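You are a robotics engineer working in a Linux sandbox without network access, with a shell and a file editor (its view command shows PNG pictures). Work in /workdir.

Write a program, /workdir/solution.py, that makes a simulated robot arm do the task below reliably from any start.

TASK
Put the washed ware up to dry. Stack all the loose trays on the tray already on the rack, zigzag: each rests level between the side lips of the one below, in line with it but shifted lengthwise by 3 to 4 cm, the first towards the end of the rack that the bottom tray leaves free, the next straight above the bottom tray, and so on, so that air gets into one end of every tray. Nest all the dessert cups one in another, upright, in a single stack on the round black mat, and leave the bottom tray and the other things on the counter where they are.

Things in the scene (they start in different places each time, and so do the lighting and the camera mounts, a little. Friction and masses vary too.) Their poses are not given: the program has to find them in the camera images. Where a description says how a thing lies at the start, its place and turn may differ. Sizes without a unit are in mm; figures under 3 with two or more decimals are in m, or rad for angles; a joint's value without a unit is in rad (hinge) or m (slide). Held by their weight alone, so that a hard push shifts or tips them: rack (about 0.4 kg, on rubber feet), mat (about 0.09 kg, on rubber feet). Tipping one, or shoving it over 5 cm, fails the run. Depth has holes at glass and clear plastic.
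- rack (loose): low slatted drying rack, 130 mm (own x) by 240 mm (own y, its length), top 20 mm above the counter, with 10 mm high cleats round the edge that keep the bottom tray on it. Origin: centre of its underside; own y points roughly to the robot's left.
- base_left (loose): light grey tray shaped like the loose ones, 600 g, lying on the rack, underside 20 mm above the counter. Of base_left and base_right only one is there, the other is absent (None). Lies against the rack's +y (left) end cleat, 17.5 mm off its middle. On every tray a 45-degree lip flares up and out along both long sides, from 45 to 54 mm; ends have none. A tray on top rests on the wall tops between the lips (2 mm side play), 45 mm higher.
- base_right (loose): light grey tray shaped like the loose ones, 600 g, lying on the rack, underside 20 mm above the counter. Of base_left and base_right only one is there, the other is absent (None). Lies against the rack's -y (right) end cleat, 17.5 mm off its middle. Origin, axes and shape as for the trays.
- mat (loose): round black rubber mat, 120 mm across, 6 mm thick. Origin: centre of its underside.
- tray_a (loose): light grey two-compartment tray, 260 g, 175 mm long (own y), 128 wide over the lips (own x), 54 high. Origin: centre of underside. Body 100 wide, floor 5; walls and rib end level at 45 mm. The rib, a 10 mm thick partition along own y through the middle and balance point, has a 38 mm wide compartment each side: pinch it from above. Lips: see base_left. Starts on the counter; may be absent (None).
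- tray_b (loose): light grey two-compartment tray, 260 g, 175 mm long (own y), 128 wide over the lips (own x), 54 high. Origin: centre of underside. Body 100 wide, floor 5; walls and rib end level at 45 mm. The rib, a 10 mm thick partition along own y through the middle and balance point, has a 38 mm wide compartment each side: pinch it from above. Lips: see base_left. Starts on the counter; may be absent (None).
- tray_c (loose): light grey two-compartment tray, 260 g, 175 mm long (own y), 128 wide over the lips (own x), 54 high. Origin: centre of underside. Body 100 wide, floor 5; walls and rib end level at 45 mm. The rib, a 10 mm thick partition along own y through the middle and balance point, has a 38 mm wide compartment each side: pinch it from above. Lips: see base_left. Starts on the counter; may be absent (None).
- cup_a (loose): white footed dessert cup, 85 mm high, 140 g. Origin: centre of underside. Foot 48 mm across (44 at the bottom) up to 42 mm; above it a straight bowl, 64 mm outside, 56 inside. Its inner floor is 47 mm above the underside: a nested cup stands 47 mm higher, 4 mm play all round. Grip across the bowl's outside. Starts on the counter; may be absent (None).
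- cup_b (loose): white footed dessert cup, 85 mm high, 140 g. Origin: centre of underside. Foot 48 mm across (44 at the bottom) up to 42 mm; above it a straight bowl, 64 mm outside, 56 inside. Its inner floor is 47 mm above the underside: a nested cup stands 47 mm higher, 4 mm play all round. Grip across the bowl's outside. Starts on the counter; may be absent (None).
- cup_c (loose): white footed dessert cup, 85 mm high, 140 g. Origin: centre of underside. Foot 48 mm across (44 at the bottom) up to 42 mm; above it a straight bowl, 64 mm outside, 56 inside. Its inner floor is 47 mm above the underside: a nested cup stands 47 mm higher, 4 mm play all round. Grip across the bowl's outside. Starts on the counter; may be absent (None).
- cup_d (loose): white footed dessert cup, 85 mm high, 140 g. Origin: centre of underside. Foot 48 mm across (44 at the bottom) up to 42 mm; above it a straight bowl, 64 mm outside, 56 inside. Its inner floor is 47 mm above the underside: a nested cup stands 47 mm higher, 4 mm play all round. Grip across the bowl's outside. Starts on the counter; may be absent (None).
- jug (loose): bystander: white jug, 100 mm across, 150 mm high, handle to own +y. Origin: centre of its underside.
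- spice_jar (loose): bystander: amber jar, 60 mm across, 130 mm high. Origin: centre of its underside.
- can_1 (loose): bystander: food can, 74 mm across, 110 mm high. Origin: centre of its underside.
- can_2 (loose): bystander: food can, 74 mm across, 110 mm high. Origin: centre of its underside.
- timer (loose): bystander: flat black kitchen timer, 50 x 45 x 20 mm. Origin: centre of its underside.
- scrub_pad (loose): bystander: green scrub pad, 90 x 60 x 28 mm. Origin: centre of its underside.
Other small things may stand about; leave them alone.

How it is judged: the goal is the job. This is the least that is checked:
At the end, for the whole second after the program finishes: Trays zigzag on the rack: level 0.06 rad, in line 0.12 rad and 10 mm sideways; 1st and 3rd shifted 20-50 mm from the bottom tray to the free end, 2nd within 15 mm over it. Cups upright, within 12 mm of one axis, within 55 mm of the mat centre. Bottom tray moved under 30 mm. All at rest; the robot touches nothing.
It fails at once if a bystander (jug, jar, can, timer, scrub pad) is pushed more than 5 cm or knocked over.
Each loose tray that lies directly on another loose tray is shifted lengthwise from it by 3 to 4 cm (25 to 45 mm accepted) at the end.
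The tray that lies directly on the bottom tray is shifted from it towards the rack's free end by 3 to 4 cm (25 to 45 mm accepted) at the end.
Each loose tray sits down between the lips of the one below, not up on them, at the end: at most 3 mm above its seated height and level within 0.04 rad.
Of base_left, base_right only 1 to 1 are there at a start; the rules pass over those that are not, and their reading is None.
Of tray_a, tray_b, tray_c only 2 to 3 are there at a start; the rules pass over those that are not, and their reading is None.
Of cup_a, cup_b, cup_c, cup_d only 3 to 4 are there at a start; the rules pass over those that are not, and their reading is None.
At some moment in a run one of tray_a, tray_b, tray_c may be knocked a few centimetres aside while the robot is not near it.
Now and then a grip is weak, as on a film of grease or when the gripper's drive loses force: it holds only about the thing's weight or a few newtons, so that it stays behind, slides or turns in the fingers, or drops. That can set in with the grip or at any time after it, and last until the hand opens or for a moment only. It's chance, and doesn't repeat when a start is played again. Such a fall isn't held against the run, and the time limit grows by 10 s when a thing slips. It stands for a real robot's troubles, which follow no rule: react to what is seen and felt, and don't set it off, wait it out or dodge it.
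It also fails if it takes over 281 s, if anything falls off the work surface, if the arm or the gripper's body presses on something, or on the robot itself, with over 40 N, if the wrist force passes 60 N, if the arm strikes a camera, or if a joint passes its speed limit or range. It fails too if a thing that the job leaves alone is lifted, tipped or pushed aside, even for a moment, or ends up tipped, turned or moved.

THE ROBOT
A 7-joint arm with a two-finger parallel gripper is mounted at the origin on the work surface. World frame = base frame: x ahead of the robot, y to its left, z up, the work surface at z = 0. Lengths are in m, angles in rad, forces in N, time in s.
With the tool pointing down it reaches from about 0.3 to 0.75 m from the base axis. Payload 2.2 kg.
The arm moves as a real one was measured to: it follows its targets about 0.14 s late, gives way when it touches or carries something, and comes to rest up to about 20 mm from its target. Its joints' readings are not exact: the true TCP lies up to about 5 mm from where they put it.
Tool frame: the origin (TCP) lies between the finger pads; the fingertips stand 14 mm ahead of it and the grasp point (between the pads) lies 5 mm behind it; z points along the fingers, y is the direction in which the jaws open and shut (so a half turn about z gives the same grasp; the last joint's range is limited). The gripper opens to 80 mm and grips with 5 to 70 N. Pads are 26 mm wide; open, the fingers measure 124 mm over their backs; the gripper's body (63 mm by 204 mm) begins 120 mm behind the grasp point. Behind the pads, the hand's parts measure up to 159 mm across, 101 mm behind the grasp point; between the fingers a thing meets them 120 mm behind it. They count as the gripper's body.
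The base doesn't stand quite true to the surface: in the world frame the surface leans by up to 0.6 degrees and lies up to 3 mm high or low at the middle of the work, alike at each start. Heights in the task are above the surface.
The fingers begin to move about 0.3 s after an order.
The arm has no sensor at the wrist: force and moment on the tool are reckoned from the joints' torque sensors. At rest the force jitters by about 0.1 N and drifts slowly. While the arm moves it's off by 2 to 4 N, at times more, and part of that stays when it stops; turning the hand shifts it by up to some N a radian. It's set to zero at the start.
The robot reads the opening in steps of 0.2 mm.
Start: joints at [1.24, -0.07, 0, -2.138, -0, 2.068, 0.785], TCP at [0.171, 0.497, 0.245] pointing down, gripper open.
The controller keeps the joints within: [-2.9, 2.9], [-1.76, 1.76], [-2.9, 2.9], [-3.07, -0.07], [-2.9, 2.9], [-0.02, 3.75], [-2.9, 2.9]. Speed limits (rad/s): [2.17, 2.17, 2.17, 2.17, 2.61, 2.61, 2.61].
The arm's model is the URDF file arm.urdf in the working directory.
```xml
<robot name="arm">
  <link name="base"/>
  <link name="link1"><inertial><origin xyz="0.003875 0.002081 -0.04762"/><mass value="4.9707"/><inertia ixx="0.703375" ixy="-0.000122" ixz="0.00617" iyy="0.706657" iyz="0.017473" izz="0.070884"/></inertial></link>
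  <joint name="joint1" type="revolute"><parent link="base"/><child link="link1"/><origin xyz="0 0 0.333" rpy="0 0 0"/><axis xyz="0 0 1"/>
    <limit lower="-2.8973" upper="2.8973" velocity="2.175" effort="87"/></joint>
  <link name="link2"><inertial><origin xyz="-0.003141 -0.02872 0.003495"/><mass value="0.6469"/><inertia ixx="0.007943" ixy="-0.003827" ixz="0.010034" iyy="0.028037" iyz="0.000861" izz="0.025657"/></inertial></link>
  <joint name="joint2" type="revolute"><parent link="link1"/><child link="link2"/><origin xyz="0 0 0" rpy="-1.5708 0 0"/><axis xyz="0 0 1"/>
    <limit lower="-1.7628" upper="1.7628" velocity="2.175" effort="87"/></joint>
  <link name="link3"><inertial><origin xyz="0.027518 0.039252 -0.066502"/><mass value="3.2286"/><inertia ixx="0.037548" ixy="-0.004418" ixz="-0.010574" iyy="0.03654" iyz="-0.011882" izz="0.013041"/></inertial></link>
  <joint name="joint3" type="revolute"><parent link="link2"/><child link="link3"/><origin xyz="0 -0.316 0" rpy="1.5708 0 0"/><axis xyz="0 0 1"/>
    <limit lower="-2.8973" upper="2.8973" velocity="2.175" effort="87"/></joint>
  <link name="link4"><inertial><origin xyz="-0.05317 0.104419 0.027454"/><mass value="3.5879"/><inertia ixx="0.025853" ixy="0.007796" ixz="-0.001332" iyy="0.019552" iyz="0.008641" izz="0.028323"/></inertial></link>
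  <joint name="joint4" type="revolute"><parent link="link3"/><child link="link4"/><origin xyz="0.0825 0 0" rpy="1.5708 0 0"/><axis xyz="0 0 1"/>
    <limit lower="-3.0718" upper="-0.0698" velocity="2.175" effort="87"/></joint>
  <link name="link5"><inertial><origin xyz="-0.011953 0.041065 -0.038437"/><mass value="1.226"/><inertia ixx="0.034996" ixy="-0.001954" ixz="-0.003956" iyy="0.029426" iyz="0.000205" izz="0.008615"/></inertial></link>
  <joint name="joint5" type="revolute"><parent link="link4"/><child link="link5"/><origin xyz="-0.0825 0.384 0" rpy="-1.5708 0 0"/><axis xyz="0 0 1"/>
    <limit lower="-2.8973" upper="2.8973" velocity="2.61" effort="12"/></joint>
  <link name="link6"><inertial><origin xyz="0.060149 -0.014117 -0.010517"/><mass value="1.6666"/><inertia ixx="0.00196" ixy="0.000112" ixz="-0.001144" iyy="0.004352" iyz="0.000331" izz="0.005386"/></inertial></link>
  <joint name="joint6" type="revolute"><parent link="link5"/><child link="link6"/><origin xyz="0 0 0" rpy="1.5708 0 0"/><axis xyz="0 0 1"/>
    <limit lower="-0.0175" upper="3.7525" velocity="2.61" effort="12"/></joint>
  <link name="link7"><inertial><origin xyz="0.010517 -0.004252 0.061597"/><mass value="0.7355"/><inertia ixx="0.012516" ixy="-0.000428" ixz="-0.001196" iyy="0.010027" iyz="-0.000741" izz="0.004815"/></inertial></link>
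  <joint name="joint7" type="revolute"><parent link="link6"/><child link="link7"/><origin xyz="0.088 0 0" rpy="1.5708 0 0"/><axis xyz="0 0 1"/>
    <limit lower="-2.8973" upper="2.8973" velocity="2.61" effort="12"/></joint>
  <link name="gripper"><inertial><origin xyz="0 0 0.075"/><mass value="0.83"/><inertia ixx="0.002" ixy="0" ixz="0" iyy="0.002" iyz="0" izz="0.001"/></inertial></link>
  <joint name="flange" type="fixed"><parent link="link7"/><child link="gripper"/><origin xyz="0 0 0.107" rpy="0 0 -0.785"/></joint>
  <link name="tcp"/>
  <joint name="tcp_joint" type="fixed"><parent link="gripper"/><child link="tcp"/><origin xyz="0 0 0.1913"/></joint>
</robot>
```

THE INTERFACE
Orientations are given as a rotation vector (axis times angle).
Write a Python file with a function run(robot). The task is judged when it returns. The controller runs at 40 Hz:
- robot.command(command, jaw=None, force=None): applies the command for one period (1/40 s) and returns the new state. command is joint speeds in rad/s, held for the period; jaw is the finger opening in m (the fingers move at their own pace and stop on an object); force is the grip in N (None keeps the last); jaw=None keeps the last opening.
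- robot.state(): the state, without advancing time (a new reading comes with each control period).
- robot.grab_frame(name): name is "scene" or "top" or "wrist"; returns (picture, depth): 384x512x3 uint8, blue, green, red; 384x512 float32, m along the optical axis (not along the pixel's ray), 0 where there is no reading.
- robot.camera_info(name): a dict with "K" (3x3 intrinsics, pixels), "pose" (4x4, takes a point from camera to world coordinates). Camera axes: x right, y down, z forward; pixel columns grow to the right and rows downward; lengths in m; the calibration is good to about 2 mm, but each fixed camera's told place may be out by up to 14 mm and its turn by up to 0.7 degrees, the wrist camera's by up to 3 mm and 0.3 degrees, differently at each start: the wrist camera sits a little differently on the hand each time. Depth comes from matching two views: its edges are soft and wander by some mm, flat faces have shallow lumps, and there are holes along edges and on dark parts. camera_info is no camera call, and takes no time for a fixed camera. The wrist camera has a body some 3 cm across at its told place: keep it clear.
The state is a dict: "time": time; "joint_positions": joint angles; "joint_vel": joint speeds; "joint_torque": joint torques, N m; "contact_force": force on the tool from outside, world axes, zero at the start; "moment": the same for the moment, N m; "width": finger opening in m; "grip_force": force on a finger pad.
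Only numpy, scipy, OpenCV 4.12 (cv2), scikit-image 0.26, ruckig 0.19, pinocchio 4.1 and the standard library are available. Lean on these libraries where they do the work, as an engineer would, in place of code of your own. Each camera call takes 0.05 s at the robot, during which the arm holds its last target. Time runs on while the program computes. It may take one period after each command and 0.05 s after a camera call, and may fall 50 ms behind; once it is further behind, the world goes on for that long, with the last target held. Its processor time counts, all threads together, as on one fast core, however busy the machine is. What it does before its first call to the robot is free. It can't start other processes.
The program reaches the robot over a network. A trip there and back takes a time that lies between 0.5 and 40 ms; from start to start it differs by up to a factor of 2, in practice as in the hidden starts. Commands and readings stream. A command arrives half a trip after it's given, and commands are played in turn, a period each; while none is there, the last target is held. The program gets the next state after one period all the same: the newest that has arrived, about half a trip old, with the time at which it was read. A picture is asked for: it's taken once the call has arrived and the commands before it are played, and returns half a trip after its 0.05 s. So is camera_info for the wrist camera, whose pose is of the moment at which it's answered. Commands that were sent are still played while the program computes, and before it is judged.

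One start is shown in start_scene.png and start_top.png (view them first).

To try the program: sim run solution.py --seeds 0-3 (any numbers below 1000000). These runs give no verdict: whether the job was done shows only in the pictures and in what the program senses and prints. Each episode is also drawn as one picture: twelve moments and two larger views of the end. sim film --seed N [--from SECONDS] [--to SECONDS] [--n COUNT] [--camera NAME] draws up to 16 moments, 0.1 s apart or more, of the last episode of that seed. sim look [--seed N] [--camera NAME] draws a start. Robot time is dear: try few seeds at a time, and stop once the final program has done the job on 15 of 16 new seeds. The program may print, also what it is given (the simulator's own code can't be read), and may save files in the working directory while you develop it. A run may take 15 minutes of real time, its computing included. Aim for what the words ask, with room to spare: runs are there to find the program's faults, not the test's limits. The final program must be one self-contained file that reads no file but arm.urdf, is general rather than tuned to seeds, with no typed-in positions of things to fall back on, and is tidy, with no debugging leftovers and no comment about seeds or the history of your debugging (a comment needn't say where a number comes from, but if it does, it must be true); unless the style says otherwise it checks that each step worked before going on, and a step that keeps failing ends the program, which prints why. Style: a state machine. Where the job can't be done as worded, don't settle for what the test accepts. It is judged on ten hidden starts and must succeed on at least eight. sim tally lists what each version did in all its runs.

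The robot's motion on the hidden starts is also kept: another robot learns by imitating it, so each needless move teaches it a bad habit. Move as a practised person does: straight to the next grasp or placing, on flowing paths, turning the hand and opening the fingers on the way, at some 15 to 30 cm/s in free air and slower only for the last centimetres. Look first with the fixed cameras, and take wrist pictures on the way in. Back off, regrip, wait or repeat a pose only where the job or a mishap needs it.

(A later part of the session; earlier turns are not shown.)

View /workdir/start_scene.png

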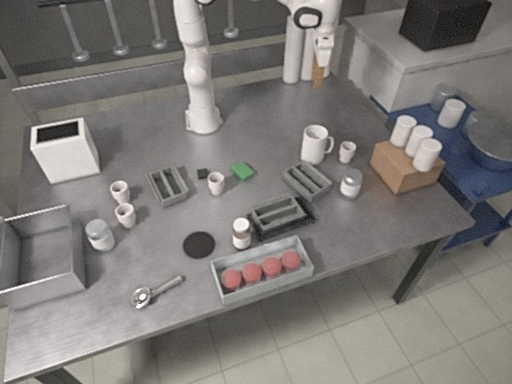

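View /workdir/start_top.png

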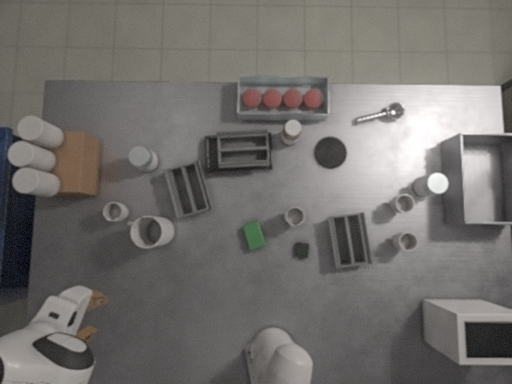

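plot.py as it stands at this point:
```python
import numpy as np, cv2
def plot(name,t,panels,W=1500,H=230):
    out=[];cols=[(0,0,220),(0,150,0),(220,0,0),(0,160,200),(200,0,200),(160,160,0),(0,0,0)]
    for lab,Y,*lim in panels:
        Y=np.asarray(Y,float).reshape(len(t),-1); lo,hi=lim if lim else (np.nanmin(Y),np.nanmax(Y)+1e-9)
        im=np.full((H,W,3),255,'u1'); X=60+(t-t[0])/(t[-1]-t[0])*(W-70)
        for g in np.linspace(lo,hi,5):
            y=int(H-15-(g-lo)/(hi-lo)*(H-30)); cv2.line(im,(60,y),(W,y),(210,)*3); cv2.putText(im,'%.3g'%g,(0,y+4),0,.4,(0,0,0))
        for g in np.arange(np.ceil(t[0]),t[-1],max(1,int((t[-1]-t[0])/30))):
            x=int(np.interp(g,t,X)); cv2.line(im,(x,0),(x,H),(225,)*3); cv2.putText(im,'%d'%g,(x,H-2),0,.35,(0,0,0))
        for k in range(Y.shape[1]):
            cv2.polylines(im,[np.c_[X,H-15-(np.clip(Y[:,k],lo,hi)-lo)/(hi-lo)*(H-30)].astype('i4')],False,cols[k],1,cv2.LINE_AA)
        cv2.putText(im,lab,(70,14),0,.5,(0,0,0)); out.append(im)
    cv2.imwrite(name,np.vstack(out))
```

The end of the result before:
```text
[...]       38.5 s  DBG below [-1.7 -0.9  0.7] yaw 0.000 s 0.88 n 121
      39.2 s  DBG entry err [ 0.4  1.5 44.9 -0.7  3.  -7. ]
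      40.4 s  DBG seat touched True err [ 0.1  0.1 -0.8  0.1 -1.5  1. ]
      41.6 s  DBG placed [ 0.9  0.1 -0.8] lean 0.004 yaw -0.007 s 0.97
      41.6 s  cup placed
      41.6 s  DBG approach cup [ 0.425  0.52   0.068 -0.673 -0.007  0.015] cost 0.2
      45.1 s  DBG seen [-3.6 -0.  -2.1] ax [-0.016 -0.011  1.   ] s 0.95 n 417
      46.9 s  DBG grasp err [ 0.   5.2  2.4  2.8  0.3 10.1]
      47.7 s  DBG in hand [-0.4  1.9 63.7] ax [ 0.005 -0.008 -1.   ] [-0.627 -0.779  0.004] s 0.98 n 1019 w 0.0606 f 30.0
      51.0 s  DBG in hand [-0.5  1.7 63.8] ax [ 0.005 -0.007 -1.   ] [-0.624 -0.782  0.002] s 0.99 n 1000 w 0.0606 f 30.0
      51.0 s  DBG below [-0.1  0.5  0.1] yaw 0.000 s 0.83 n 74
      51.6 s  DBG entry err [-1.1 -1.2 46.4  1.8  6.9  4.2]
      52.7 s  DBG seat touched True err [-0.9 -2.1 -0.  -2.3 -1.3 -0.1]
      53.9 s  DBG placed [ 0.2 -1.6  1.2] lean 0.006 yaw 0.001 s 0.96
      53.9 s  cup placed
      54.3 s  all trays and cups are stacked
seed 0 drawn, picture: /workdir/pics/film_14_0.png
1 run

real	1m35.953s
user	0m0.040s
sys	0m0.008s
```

```bash
cd /workdir; cat > a5.py <<'E'
import pickle,sys,numpy as np
from plot import plot
log,frames,info=pickle.load(open('data/r_%s.pkl'%sys.argv[1],'rb'))
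a,b=float(sys.argv[2]),float(sys.argv[3]); log=[l for l in log if a<=l[0]['time']<=b]
t=np.array([l[0]['time'] for l in log]);aim,lag,vec,cor=[np.array([l[i] for l in log]) for i in (1,2,3,4)]
v=np.gradient(vec,t,axis=0)
plot('t.png',t,[('z',np.c_[vec[:,2],aim[:,2]]),('v',np.c_[v[:,:3],np.linalg.norm(v[:,:3],axis=1)],-.4,.4),('err',(vec-lag)[:,:3]*1e3,-10,10),('rerr',(vec-lag)[:,3:]*1e3,-30,30),('cor',cor[:,:3]*1e3,-20,20),('F',[l[0]['contact_force'] for l in log]),('w,f',[(l[0]['width']*1e3,l[0]['grip_force']) for l in log])],W=1800)
E
python3 a5.py 18183242 0 35
```

View /workdir/t.png

View /workdir/pics/film_14_0.png

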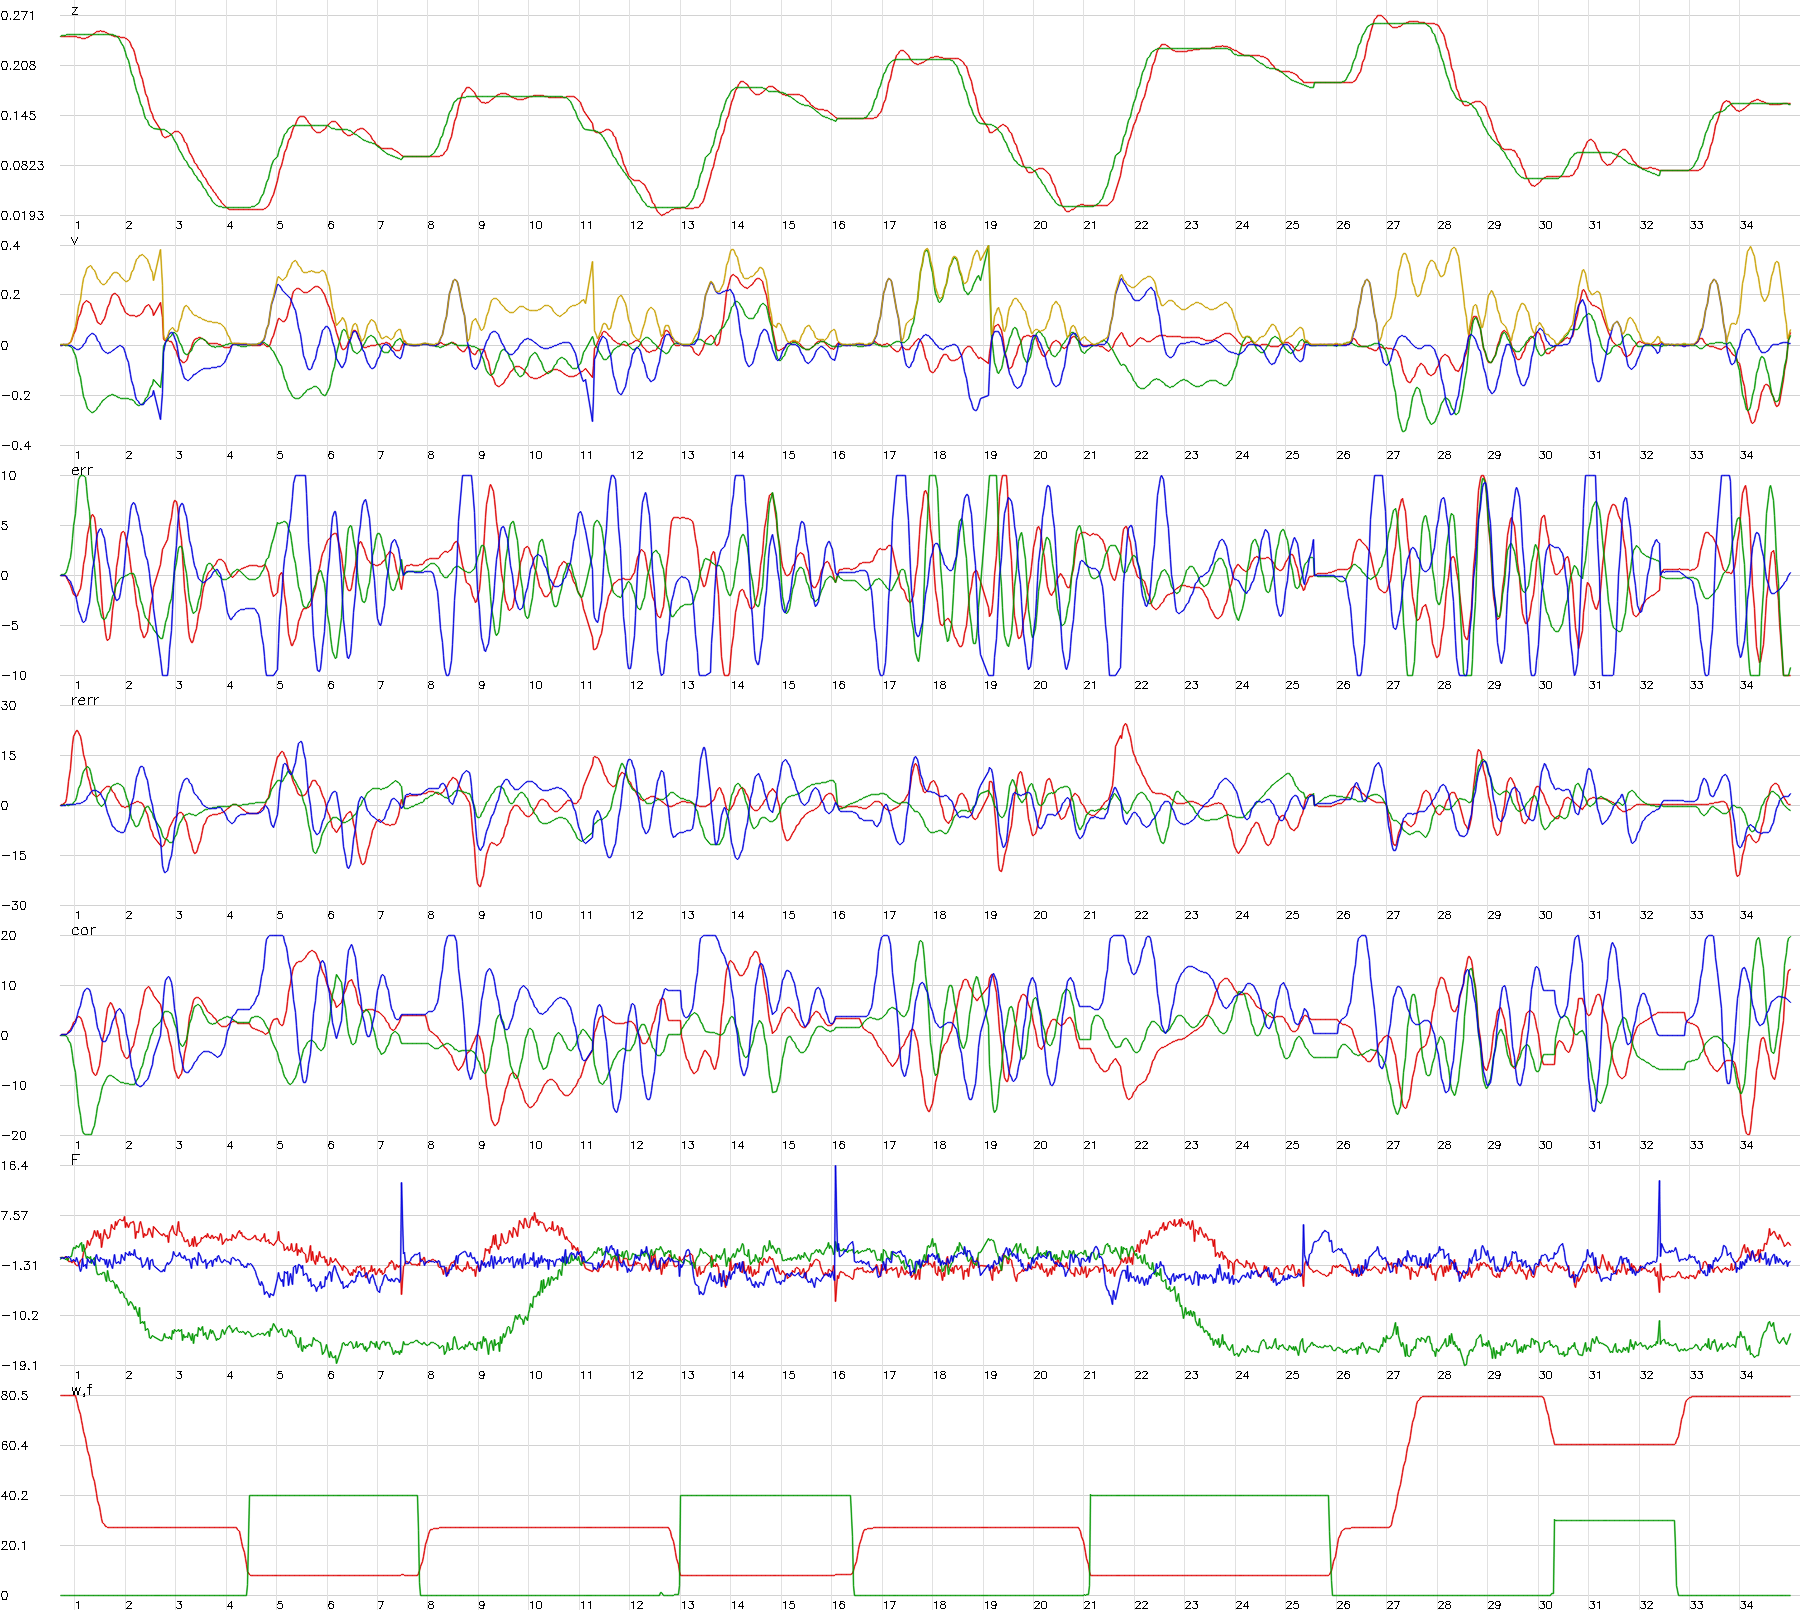

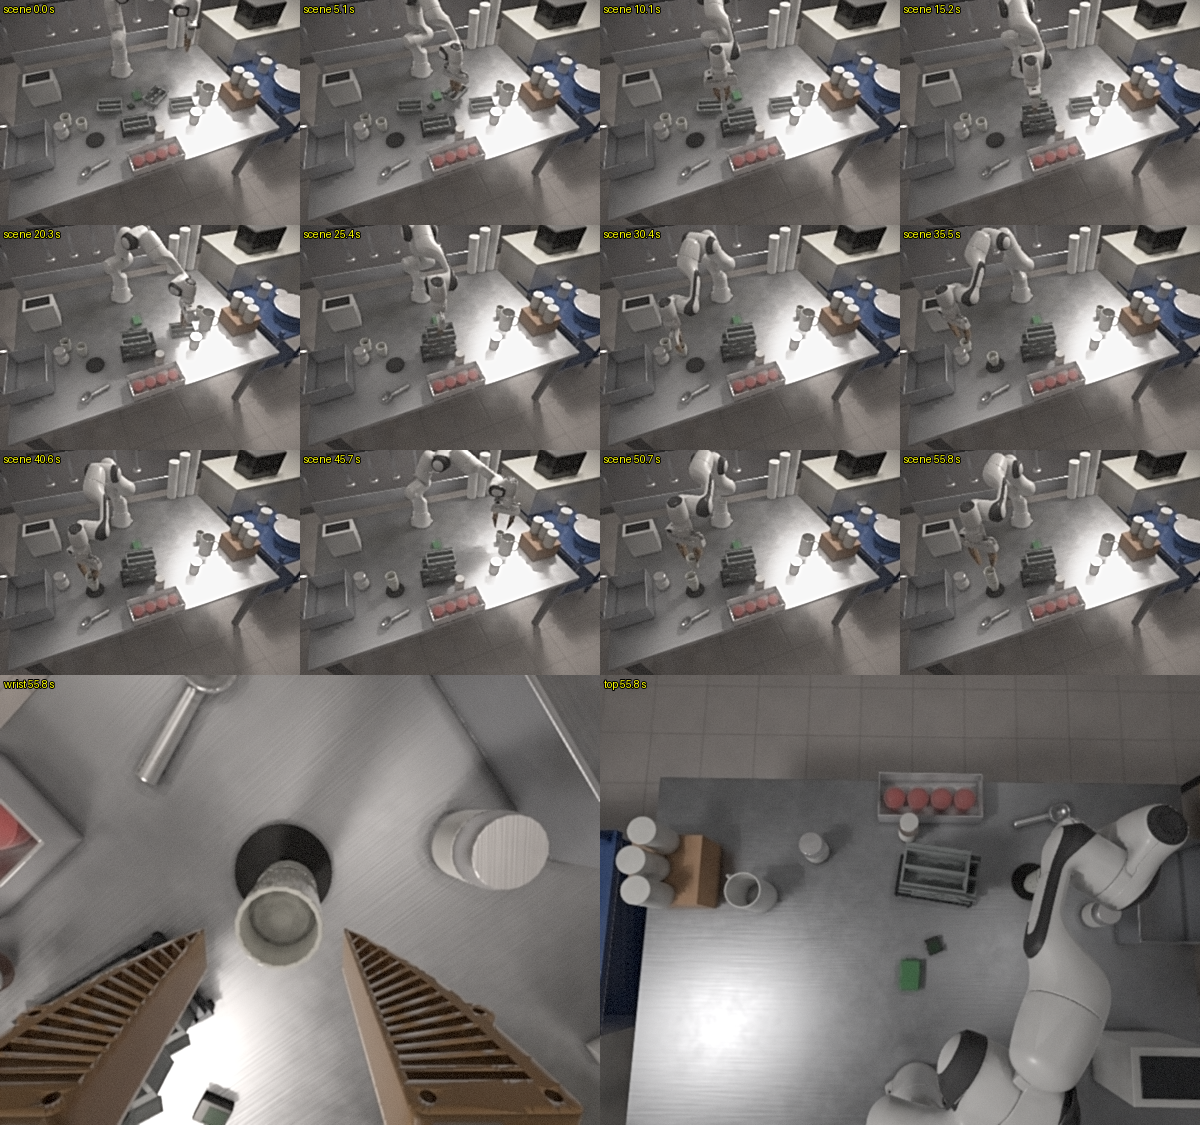

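```bash
cd /workdir; which gcc g++ cc; cat > ident.py <<'E'
import pickle,numpy as np,pinocchio as pin
from scipy.signal import savgol_filter
from scipy.optimize import lsq_linear
np.set_printoptions(precision=2,suppress=True,linewidth=170)
m=pin.buildModelFromUrdf('arm.urdf'); d=m.createData(); fid=m.getFrameId('tcp')
log,fr,_=pickle.load(open('data/r_18183242.pkl','rb'))
t=np.array([l[0]['time'] for l in log]);q=np.array([l[0]['joint_positions'] for l in log]);qd=np.array([l[0]['joint_vel'] for l in log])
qt=fr[0][2]['joint_positions']+np.cumsum([l[5] for l in log],0)*.025
print(np.unique(np.diff(t).round(3),return_counts=True))
qdd=np.gradient(qd,t,axis=0)
ok=np.convolve(np.r_[0,np.diff(t)>.04],np.ones(9),'same')==0
for off in (0.1913,0.1,0):
 for delay in (0,.0125,.025,.04,.055):
  e=np.array([np.interp(t-delay,t,qt[:,j]) for j in range(7)]).T-q
  A=[];b=[]
  for i in np.flatnonzero(ok):
    J=pin.computeFrameJacobian(m,d,q[i],fid,pin.LOCAL_WORLD_ALIGNED).copy(); pin.framesForwardKinematics(m,d,q[i])
    J[:3]+=pin.skew(d.oMf[fid].rotation[:,2]*off)@J[3:]
    y=pin.rnea(m,d,q[i],qd[i],qdd[i]).copy(); y-=pin.computeGeneralizedGravity(m,d,q[i])
    P=J[:3].T@J[:3];Rr=J[3:].T@J[3:]
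    a=np.c_[np.diag(e[i]),P@e[i],Rr@e[i],-np.diag(qd[i]),-P@qd[i],-Rr@qd[i],-np.diag(np.sign(qd[i])),-np.diag(qdd[i]),-J[2],-J[2]*(log[i][0]['grip_force']>5)]
    k=abs(qd[i])>.03; A.append(a[k]); b.append(y[k])
  A=np.vstack(A);b=np.hstack(b)
  x0=np.r_[40,30,50,25,35,25,10,750,15,4,6,5,5,3,2,1,37,2]
  r=b-A[:,:18]@x0; x=np.linalg.lstsq(A[:,18:],r,rcond=None)[0]; print(off,delay,'droid',np.std(A[:,18:]@x-r).round(3),x)
  x=lsq_linear(A,b,(0,np.inf)).x; print('      free',np.std(A@x-b).round(3),x[:18])
E
python3 ident.py
```

```text
(array([0.03, 0.08, 0.09, 0.14, 0.15, 0.17]), array([2054,   14,    7,    1,    1,    1]))
0.1913 0 droid 3.009 [ 5.52  4.65  4.11  3.4   1.02  0.01  0.72  3.89  2.63  1.45  0.86  0.03 -0.08  0.1   2.7   6.29]
      free 0.361 [ 24.43  16.16  49.5    7.57  25.58  14.94   2.57 275.81   8.41   4.79   3.45   5.09   2.15   2.68   1.86   0.42  30.21   1.22]
0.1913 0.0125 droid 2.564 [ 4.83  4.34  3.56  3.16  1.    0.02  0.58  3.33  2.29  1.08  0.61  0.   -0.07  0.07  2.77  5.81]
      free 0.3 [ 23.02  15.03  46.23  11.8   28.04  16.93   3.76 318.89  10.61   3.9    3.19   4.51   3.03   2.83   1.91   0.5   33.21   1.46]
0.1913 0.025 droid 2.148 [ 4.15  4.04  3.01  2.93  0.98  0.03  0.43  2.77  1.95  0.71  0.35 -0.02 -0.07  0.04  2.83  5.32]
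      free 0.262 [ 20.69  14.5   38.33  15.01  27.73  18.74   4.13 364.89  11.72   2.73   3.04   3.57   3.62   2.67   1.95   0.46  36.2    1.51]
0.1913 0.04 droid 1.676 [ 3.31  3.62  2.34  2.61  0.95  0.05  0.26  2.06  1.51  0.3   0.07 -0.04 -0.06  0.01  2.92  4.72]
      free 0.3 [ 16.68  14.58  28.83  18.07  25.94  20.93   4.   423.86  12.29   1.22   3.01   2.46   4.08   2.31   1.97   0.36  38.83   1.42]
0.1913 0.055 droid 1.294 [ 2.45  3.19  1.65  2.27  0.92  0.06  0.09  1.35  1.08 -0.1  -0.19 -0.06 -0.05 -0.01  3.    4.12]
      free 0.433 [ 13.16  15.8   19.72  23.35  22.13  23.08   3.69 479.47  12.07   0.     3.21   1.5    4.85   1.81   1.93   0.25  39.43   1.24]
0.1 0 droid 3.06 [ 5.45  3.89  4.02  4.01  0.9  -0.08  0.72  3.93  2.5   1.61  1.13 -0.25 -0.07  0.1   2.29  7.24]
      free 0.386 [ 31.34  23.63  57.33   1.39  53.35  29.42   2.95 251.16  10.28   5.81   4.49   6.38   1.19   4.97   3.93   0.5   25.53   1.48]
0.1 0.0125 droid 2.618 [ 4.76  3.62  3.48  3.74  0.9  -0.05  0.58  3.37  2.17  1.23  0.85 -0.24 -0.07  0.07  2.37  6.67]
      free 0.341 [ 31.32  24.14  55.69   4.67  56.58  32.82   4.2  286.67  12.88   5.05   4.45   5.94   1.95   4.97   4.07   0.59  27.56   1.75]
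0.1 0.025 droid 2.209 [ 4.08  3.34  2.93  3.47  0.91 -0.03  0.43  2.81  1.85  0.84  0.57 -0.22 -0.07  0.04  2.46  6.1 ]
      free 0.328 [ 30.7   25.61  49.91   6.87  55.42  35.44   4.57 322.35  14.4    4.06   4.55   5.16   2.4    4.53   4.1    0.55  29.36   1.81]
0.1 0.04 droid 1.755 [ 3.23  2.97  2.26  3.1   0.92  0.01  0.26  2.11  1.44  0.4   0.26 -0.2  -0.07  0.01  2.58  5.41]
      free 0.385 [ 27.99  27.65  45.2   11.08  53.63  38.74   4.69 369.49  16.14   2.71   4.7    4.33   3.19   3.9    4.04   0.46  30.69   1.82]
0.1 0.055 droid 1.404 [ 2.38  2.58  1.57  2.71  0.93  0.04  0.09  1.4   1.02 -0.01 -0.03 -0.19 -0.07 -0.01  2.69  4.72]
      free 0.517 [ 23.59  31.42  37.77  14.53  46.1   40.81   4.23 408.04  16.02   1.24   5.08   3.24   3.71   2.88   3.82   0.34  30.35   1.59]
0 0 droid 3.271 [ 5.38  3.1   3.91  4.58  0.93 -0.03  0.72  3.98  2.41  1.81  1.45 -0.54 -0.09  0.1   2.    8.22]
      free 0.443 [ 42.09  31.33  65.92   0.    85.46  42.39   3.02 215.26  11.69   7.44   5.67   7.64   1.23   7.38   5.64   0.55  19.16   1.66]
0 0.0125 droid 2.837 [ 4.69  2.86  3.36  4.27  0.98  0.01  0.58  3.42  2.11  1.4   1.14 -0.49 -0.1   0.07  2.12  7.57]
      free 0.421 [ 43.4   33.36  64.08   0.    87.96  46.27   3.91 242.13  13.84   6.68   5.79   7.07   1.31   7.06   5.76   0.6   20.58   1.84]
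0 0.025 droid 2.444 [ 4.    2.62  2.82  3.96  1.02  0.05  0.43  2.87  1.8   0.99  0.83 -0.44 -0.11  0.04  2.23  6.91]
      free 0.431 [ 43.75  35.93  62.72   2.29  87.8   49.57   4.5  269.53  15.97   5.76   6.01   6.51   1.83   6.43   5.75   0.59  21.52   1.97]
0 0.04 droid 2.019 [ 3.15  2.29  2.14  3.53  1.07  0.1   0.26  2.16  1.4   0.53  0.48 -0.39 -0.11  0.01  2.38  6.12]
      free 0.501 [ 43.32  40.27  60.42   5.47  84.85  52.36   4.52 299.12  17.81   4.57   6.42   5.67   2.45   5.29   5.47   0.5   21.45   1.96]
0 0.055 droid 1.708 [ 2.3   1.95  1.46  3.1   1.12  0.15  0.09  1.46  1.    0.1   0.15 -0.33 -0.11 -0.01  2.53  5.32]
      free 0.625 [ 40.88  46.11  55.32   7.76  75.63  52.89   3.94 317.88  17.7    3.21   6.98   4.5    2.76   3.78   4.94   0.37  19.99   1.7 ]
which: no gcc in (/usr/local/sbin:/usr/local/bin:/usr/sbin:/usr/bin:/sbin:/bin)
which: no g++ in (/usr/local/sbin:/usr/local/bin:/usr/sbin:/usr/bin:/sbin:/bin)
which: no cc in (/usr/local/sbin:/usr/local/bin:/usr/sbin:/usr/bin:/sbin:/bin)
```

```bash
cd /workdir; sed -i 's/for off in (0.1913,0.1,0)/for off in (0.1913,)/; s/for delay in (0,.0125,.025,.04,.055)/for delay in (.025,)/; s/x\[:18\])$/x); np.save("plant.npy",x)/' ident.py; python3 ident.py | tail -2
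cat > fake.py <<'E'
import pickle,numpy as np,pinocchio as pin
m=pin.buildModelFromUrdf('arm.urdf'); m.gravity.linear[:]=0; d=m.createData(); fid=m.getFrameId('tcp')
X=np.load('plant.npy')
class Fake:
    def __init__(s,q,fr=1.,lat=0,km=1.):
        s.q=q.copy();s.qd=np.zeros(7);s.qt=q.copy();s.t=0;s.fr=fr;s.hist=[q.copy()]*(4+lat);s.load=0;s.km=km; s.rng=np.random.default_rng(0); s.ff=np.zeros(7)
    def state(s): return dict(time=s.t,joint_positions=s.q.copy(),joint_vel=s.qd+s.rng.normal(0,.003,7),contact_force=np.zeros(3),width=.08,grip_force=0)
    def camera_info(s,n): return dict(K=np.eye(3),pose=np.eye(4))
    def adv(s,c,n):
        h=.025/4
        for i in range(n):
            s.qt=s.qt+c*h; s.hist.append(s.qt); tg=s.hist.pop(0)
            J=pin.computeFrameJacobian(m,d,s.q,fid,pin.LOCAL_WORLD_ALIGNED).copy(); pin.framesForwardKinematics(m,d,s.q); Jz=J[2].copy()
            J[:3]+=pin.skew(d.oMf[fid].rotation[:,2]*.1913)@J[3:]
            P=J[:3].T@J[:3];R=J[3:].T@J[3:]
            K=(np.diag(X[:7])+X[7]*P+X[8]*R)*s.km;D=np.diag(X[9:16])+X[16]*P+X[17]*R
            M=pin.crba(m,d,s.q);M=np.triu(M)+np.triu(M,1).T+np.diag(X[25:32]+.02)
            A=M+h*D; Ai=np.linalg.inv(A); v=Ai@(M@s.qd+h*(K@(tg-s.q)-pin.nonLinearEffects(m,d,s.q,s.qd)-Jz*(X[32]+s.load)))
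            f=X[18:25]*s.fr*h; v=v+Ai@s.ff
            for it in range(4):
                for j in range(7):
                    n_=min(max(s.ff[j]-v[j]/Ai[j,j],-f[j]),f[j]); v+=Ai[:,j]*(n_-s.ff[j]); s.ff[j]=n_
            s.qd=v;s.q=s.q+h*v;s.t+=h
    def command(s,c,jaw=None,force=None): s.adv(c,4); return s.state()
if __name__=='__main__':
    log,fr,_=pickle.load(open('data/r_18183242.pkl','rb')); F=Fake(fr[0][2]['joint_positions']); F.t=log[0][0]['time']-.025; E=[]
    for l in log[:1200]:
        F.adv(np.zeros(7),max(0,round((l[0]['time']-F.t-.025)/.00625))); F.command(l[5])
        pin.framesForwardKinematics(m,d,F.q);a=d.oMf[fid].translation.copy();pin.framesForwardKinematics(m,d,l[0]['joint_positions']);E.append(a-d.oMf[fid].translation)
    print(np.std(E,0)*1e3,np.mean(E,0)*1e3)
E
python3 fake.py
```

```text
      free 0.262 [ 20.69  14.5   38.33  15.01  27.73  18.74   4.13 364.89  11.72   2.73   3.04   3.57   3.62   2.67   1.95   0.46  36.2    1.51   0.6    1.13   0.56   0.73   0.85   0.28
   0.23   0.     0.     0.06   0.07   0.03   0.05   0.02   1.67   1.74]
[1.34252068 0.97123969 3.20485016] [-1.29781883  0.31740876  2.07863243]
```

```bash
cd /workdir; cat p1.py p2.py > mod.py; cat > tune.py <<'E'
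import os; os.environ['OMP_NUM_THREADS']='1'
from mod import *
from fake import Fake,X
from multiprocessing import Pool
import itertools
np.set_printoptions(precision=2,suppress=True,linewidth=170)
class A2(Arm):
    def setup(s,p):
        s.p=p; s.hist=[s.goal.copy()]*3; s.pe=np.zeros(6); s.z=np.zeros(7); s.ideal=s.joints.copy(); s.plain=s.joints.copy(); s.L=[]
    def tick(s,pace=1.):
        kp,ki,kd,ka,ff=s.p
        s.clock+=PERIOD; s.strokes=[k for k in s.strokes if k.end>s.clock]
        s.aim=s.goal-sum(k.change*(1-k.progress(s.clock-k.start)) for k in s.strokes)
        s.hist=s.hist[1:]+[s.aim]; acc=(s.hist[0]-2*s.hist[1]+s.hist[2])/PERIOD**2
        e=s.lagged[1]-s.vector; de=(e-s.pe)/PERIOD; s.pe=e
        s.integral+=ki*PERIOD*e
        s.correction=kp*e+s.integral+kd*de*np.array([1,1,1,.3,.3,.3])+ka*acc*np.array([1,1,1,0,0,0])
        s.plain=s.solve(to_pose(s.aim+s.correction),s.plain); q=s.plain
        if ff:
            n=s.solve(to_pose(s.aim),s.ideal); dq=n-s.ideal; s.ideal=n
            s.z+=(np.sign(dq)-s.z)*np.minimum(abs(dq)/.001,.5)
            J=pin.computeFrameJacobian(s.model,s.data,n,s.model.getFrameId('gripper'),pin.LOCAL_WORLD_ALIGNED)
            K=np.diag(X[:7])+J.T@np.diag([365]*3+[12]*3)@J
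            q=q+ff*np.linalg.solve(K,X[18:25]*s.z)
        v=(q-s.joints)/PERIOD; s.joints=q; s.take(s.robot.command(v)); s.L.append(np.r_[s.vector-s.lagged[1],s.vector[:3]])
def trial(p,fr,lat,full=False):
    F=Fake(np.array([1.24,-.07,0,-2.138,0,2.068,.785]),fr,lat); a=A2(F); a.setup(p); rng=np.random.default_rng(1); out=[]
    for k,g in enumerate([(.4,.15,.13,-.9),(.62,-.07,.14,-1.6),(.38,-.3,.13,.5),(.65,-.2,.25,0),(.42,.5,.16,1),(.5,.3,.2,1)]):
        g=np.r_[g,0,0]; a.add(Stroke(rise(.12),CLIMB)); s=Stroke((g-a.goal)*(1,1,0,1,1,1),CRUISE); a.add(s,.3); dn=Stroke(g-a.goal,CLIMB); a.add(dn,max(.3+s.duration-dn.duration+.1,.8)); a.finish(.1)
        c=np.r_[rng.normal(0,.004,2),0,rng.normal(0,.01,3)]
        a.add(Stroke(c,.08,.3)); a.add(Stroke(rise(-.02),.06)); a.finish(.1); e0=a.vector-a.goal
        a.add(Stroke(rise(-.04),.07,.3)); a.wait(.3); e1=a.vector-a.goal; a.finish(); a.wait(.25); e2=a.vector-a.goal
        out.append([np.hypot(*e0[:2]),np.hypot(*e1[:2]),np.hypot(*e2[:2]),abs(e2[2]),abs(e2[3:]).max()]); F.load=2.5*(k%2==0)
    L=np.array(a.L)
    if full: return L
    return np.r_[np.sqrt(np.mean(np.square(out),0))*1e3,np.sqrt((L[:,:3]**2).mean())*1e3,np.sqrt((np.diff(L[:,6:],2,axis=0)**2).mean())*1600]
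def ev(p): return p,np.max([trial(p,*c) for c in ((1,0),(1.4,1),(.7,4))],0)
if __name__=='__main__':
    P=[(1,5,0,0,0),(0,0,0,0,0),(0,2,0,0,0),(0,2,0,.01,0),(.3,3,0,.01,0),(.5,3,.08,.01,0),(1,4,.15,.01,0),(1,6,.15,.01,0),(1,4,.15,0,0),(1.5,6,.2,.01,0),(1,6,.1,.015,0),(.5,5,.12,.015,0),(0,2,0,.01,.8),(.5,3,.08,.01,.8),(1,4,.15,.01,.8),(.5,3,.1,.018,.8)]
    for p,r in Pool(4).imap(ev,P): print(p,r)
E
time python3 tune.py
```

```text
(1, 5, 0, 0, 0) [6.35 4.37 3.47 2.31 4.68 5.43 0.55]
(0, 0, 0, 0, 0) [ 8.6   7.23  5.08  7.12 21.55  8.13  0.3 ]
(0, 2, 0, 0, 0) [7.54 5.68 3.9  4.97 8.8  7.38 0.34]
(0, 2, 0, 0.01, 0) [7.73 5.44 2.77 3.08 9.29 6.3  0.26]
(0.3, 3, 0, 0.01, 0) [4.56 3.8  1.83 3.97 7.44 4.85 0.29]
(0.5, 3, 0.08, 0.01, 0) [4.13 3.66 1.47 1.94 7.13 3.79 0.26]
(1, 4, 0.15, 0.01, 0) [3.29 2.82 0.94 1.27 3.93 2.74 0.28]
(1, 6, 0.15, 0.01, 0) [2.53 1.77 1.15 1.44 4.   2.53 0.28]
(1, 4, 0.15, 0, 0) [2.82 2.32 0.97 1.52 3.61 3.09 0.34]
(1.5, 6, 0.2, 0.01, 0) [ 757.68  948.69  835.02  517.78 1822.68  497.89  146.8 ]
(1, 6, 0.1, 0.015, 0) [2.81 2.01 1.31 1.96 3.44 2.8  0.29]
(0.5, 5, 0.12, 0.015, 0) [3.72 2.6  1.48 2.36 5.13 3.46 0.26]
(0, 2, 0, 0.01, 0.8) [5.31 3.8  2.03 3.39 6.75 4.58 0.25]
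(0.5, 3, 0.08, 0.01, 0.8) [3.12 2.7  0.86 1.98 4.21 2.71 0.26]
(1, 4, 0.15, 0.01, 0.8) [2.32 1.91 0.42 1.28 2.17 1.93 0.27]
(0.5, 3, 0.1, 0.018, 0.8) [3.89 2.85 0.93 1.92 3.41 3.06 0.26]

real	0m27.348s
user	1m27.004s
sys	0m0.262s
```

```bash
cd /workdir; sed -i 's/s.correction=kp\*e+/s.correction=kp*e*np.array([1,1,1,.5,.5,.5])+/; s/((1,0),(1.4,1),(.7,4))\],0)/((1,0),(1.4,1))],0),trial(p,.7,6)/; s/for p,r in/for p,*r in/; s/print(p,r)/print(p,*r)/' tune.py; sed -i 's/    P=\[.*/    P=[(.8,5,.12,.012,0),(1,5,.12,.012,0),(1,6,.15,.01,0),(1,7,.13,.01,0),(.7,6,.12,.01,0),(1.3,7,.16,.01,0),(1,6,.13,.006,0),(1,6,.13,.01,.7)]/' tune.py; python3 tune.py
```

```text
(0.8, 5, 0.12, 0.012, 0) [2.87 2.54 1.14 1.26 6.45 2.93 0.27] [2.97 1.37 0.93 2.09 1.39 3.16 0.28]
(1, 5, 0.12, 0.012, 0) [2.7  2.49 1.12 1.13 6.22 2.71 0.27] [2.72 1.3  0.68 1.89 1.33 2.91 0.28]
(1, 6, 0.15, 0.01, 0) [2.33 2.08 1.32 1.1  3.63 2.54 0.27] [2.17 1.45 0.62 1.88 1.02 2.75 0.29]
(1, 7, 0.13, 0.01, 0) [2.28 1.79 1.42 1.17 3.04 2.51 0.28] [1.74 1.69 0.57 1.95 0.83 2.72 0.29]
(0.7, 6, 0.12, 0.01, 0) [2.44 2.22 1.47 1.4  4.01 2.95 0.27] [2.18 1.64 0.82 2.26 1.15 3.23 0.28]
(1.3, 7, 0.16, 0.01, 0) [2.1  1.64 1.12 0.81 2.93 2.2  0.28] [1.98 1.6  0.39 1.77 0.66 2.4  0.32]
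(1, 6, 0.13, 0.006, 0) [2.31 2.05 1.35 1.08 4.5  2.66 0.29] [1.65 1.6  0.81 1.84 0.77 2.97 0.31]
(1, 6, 0.13, 0.01, 0.7) [1.86 1.69 0.87 1.02 2.91 1.94 0.27] [1.12 1.37 0.37 1.83 0.64 2.2  0.28]
```

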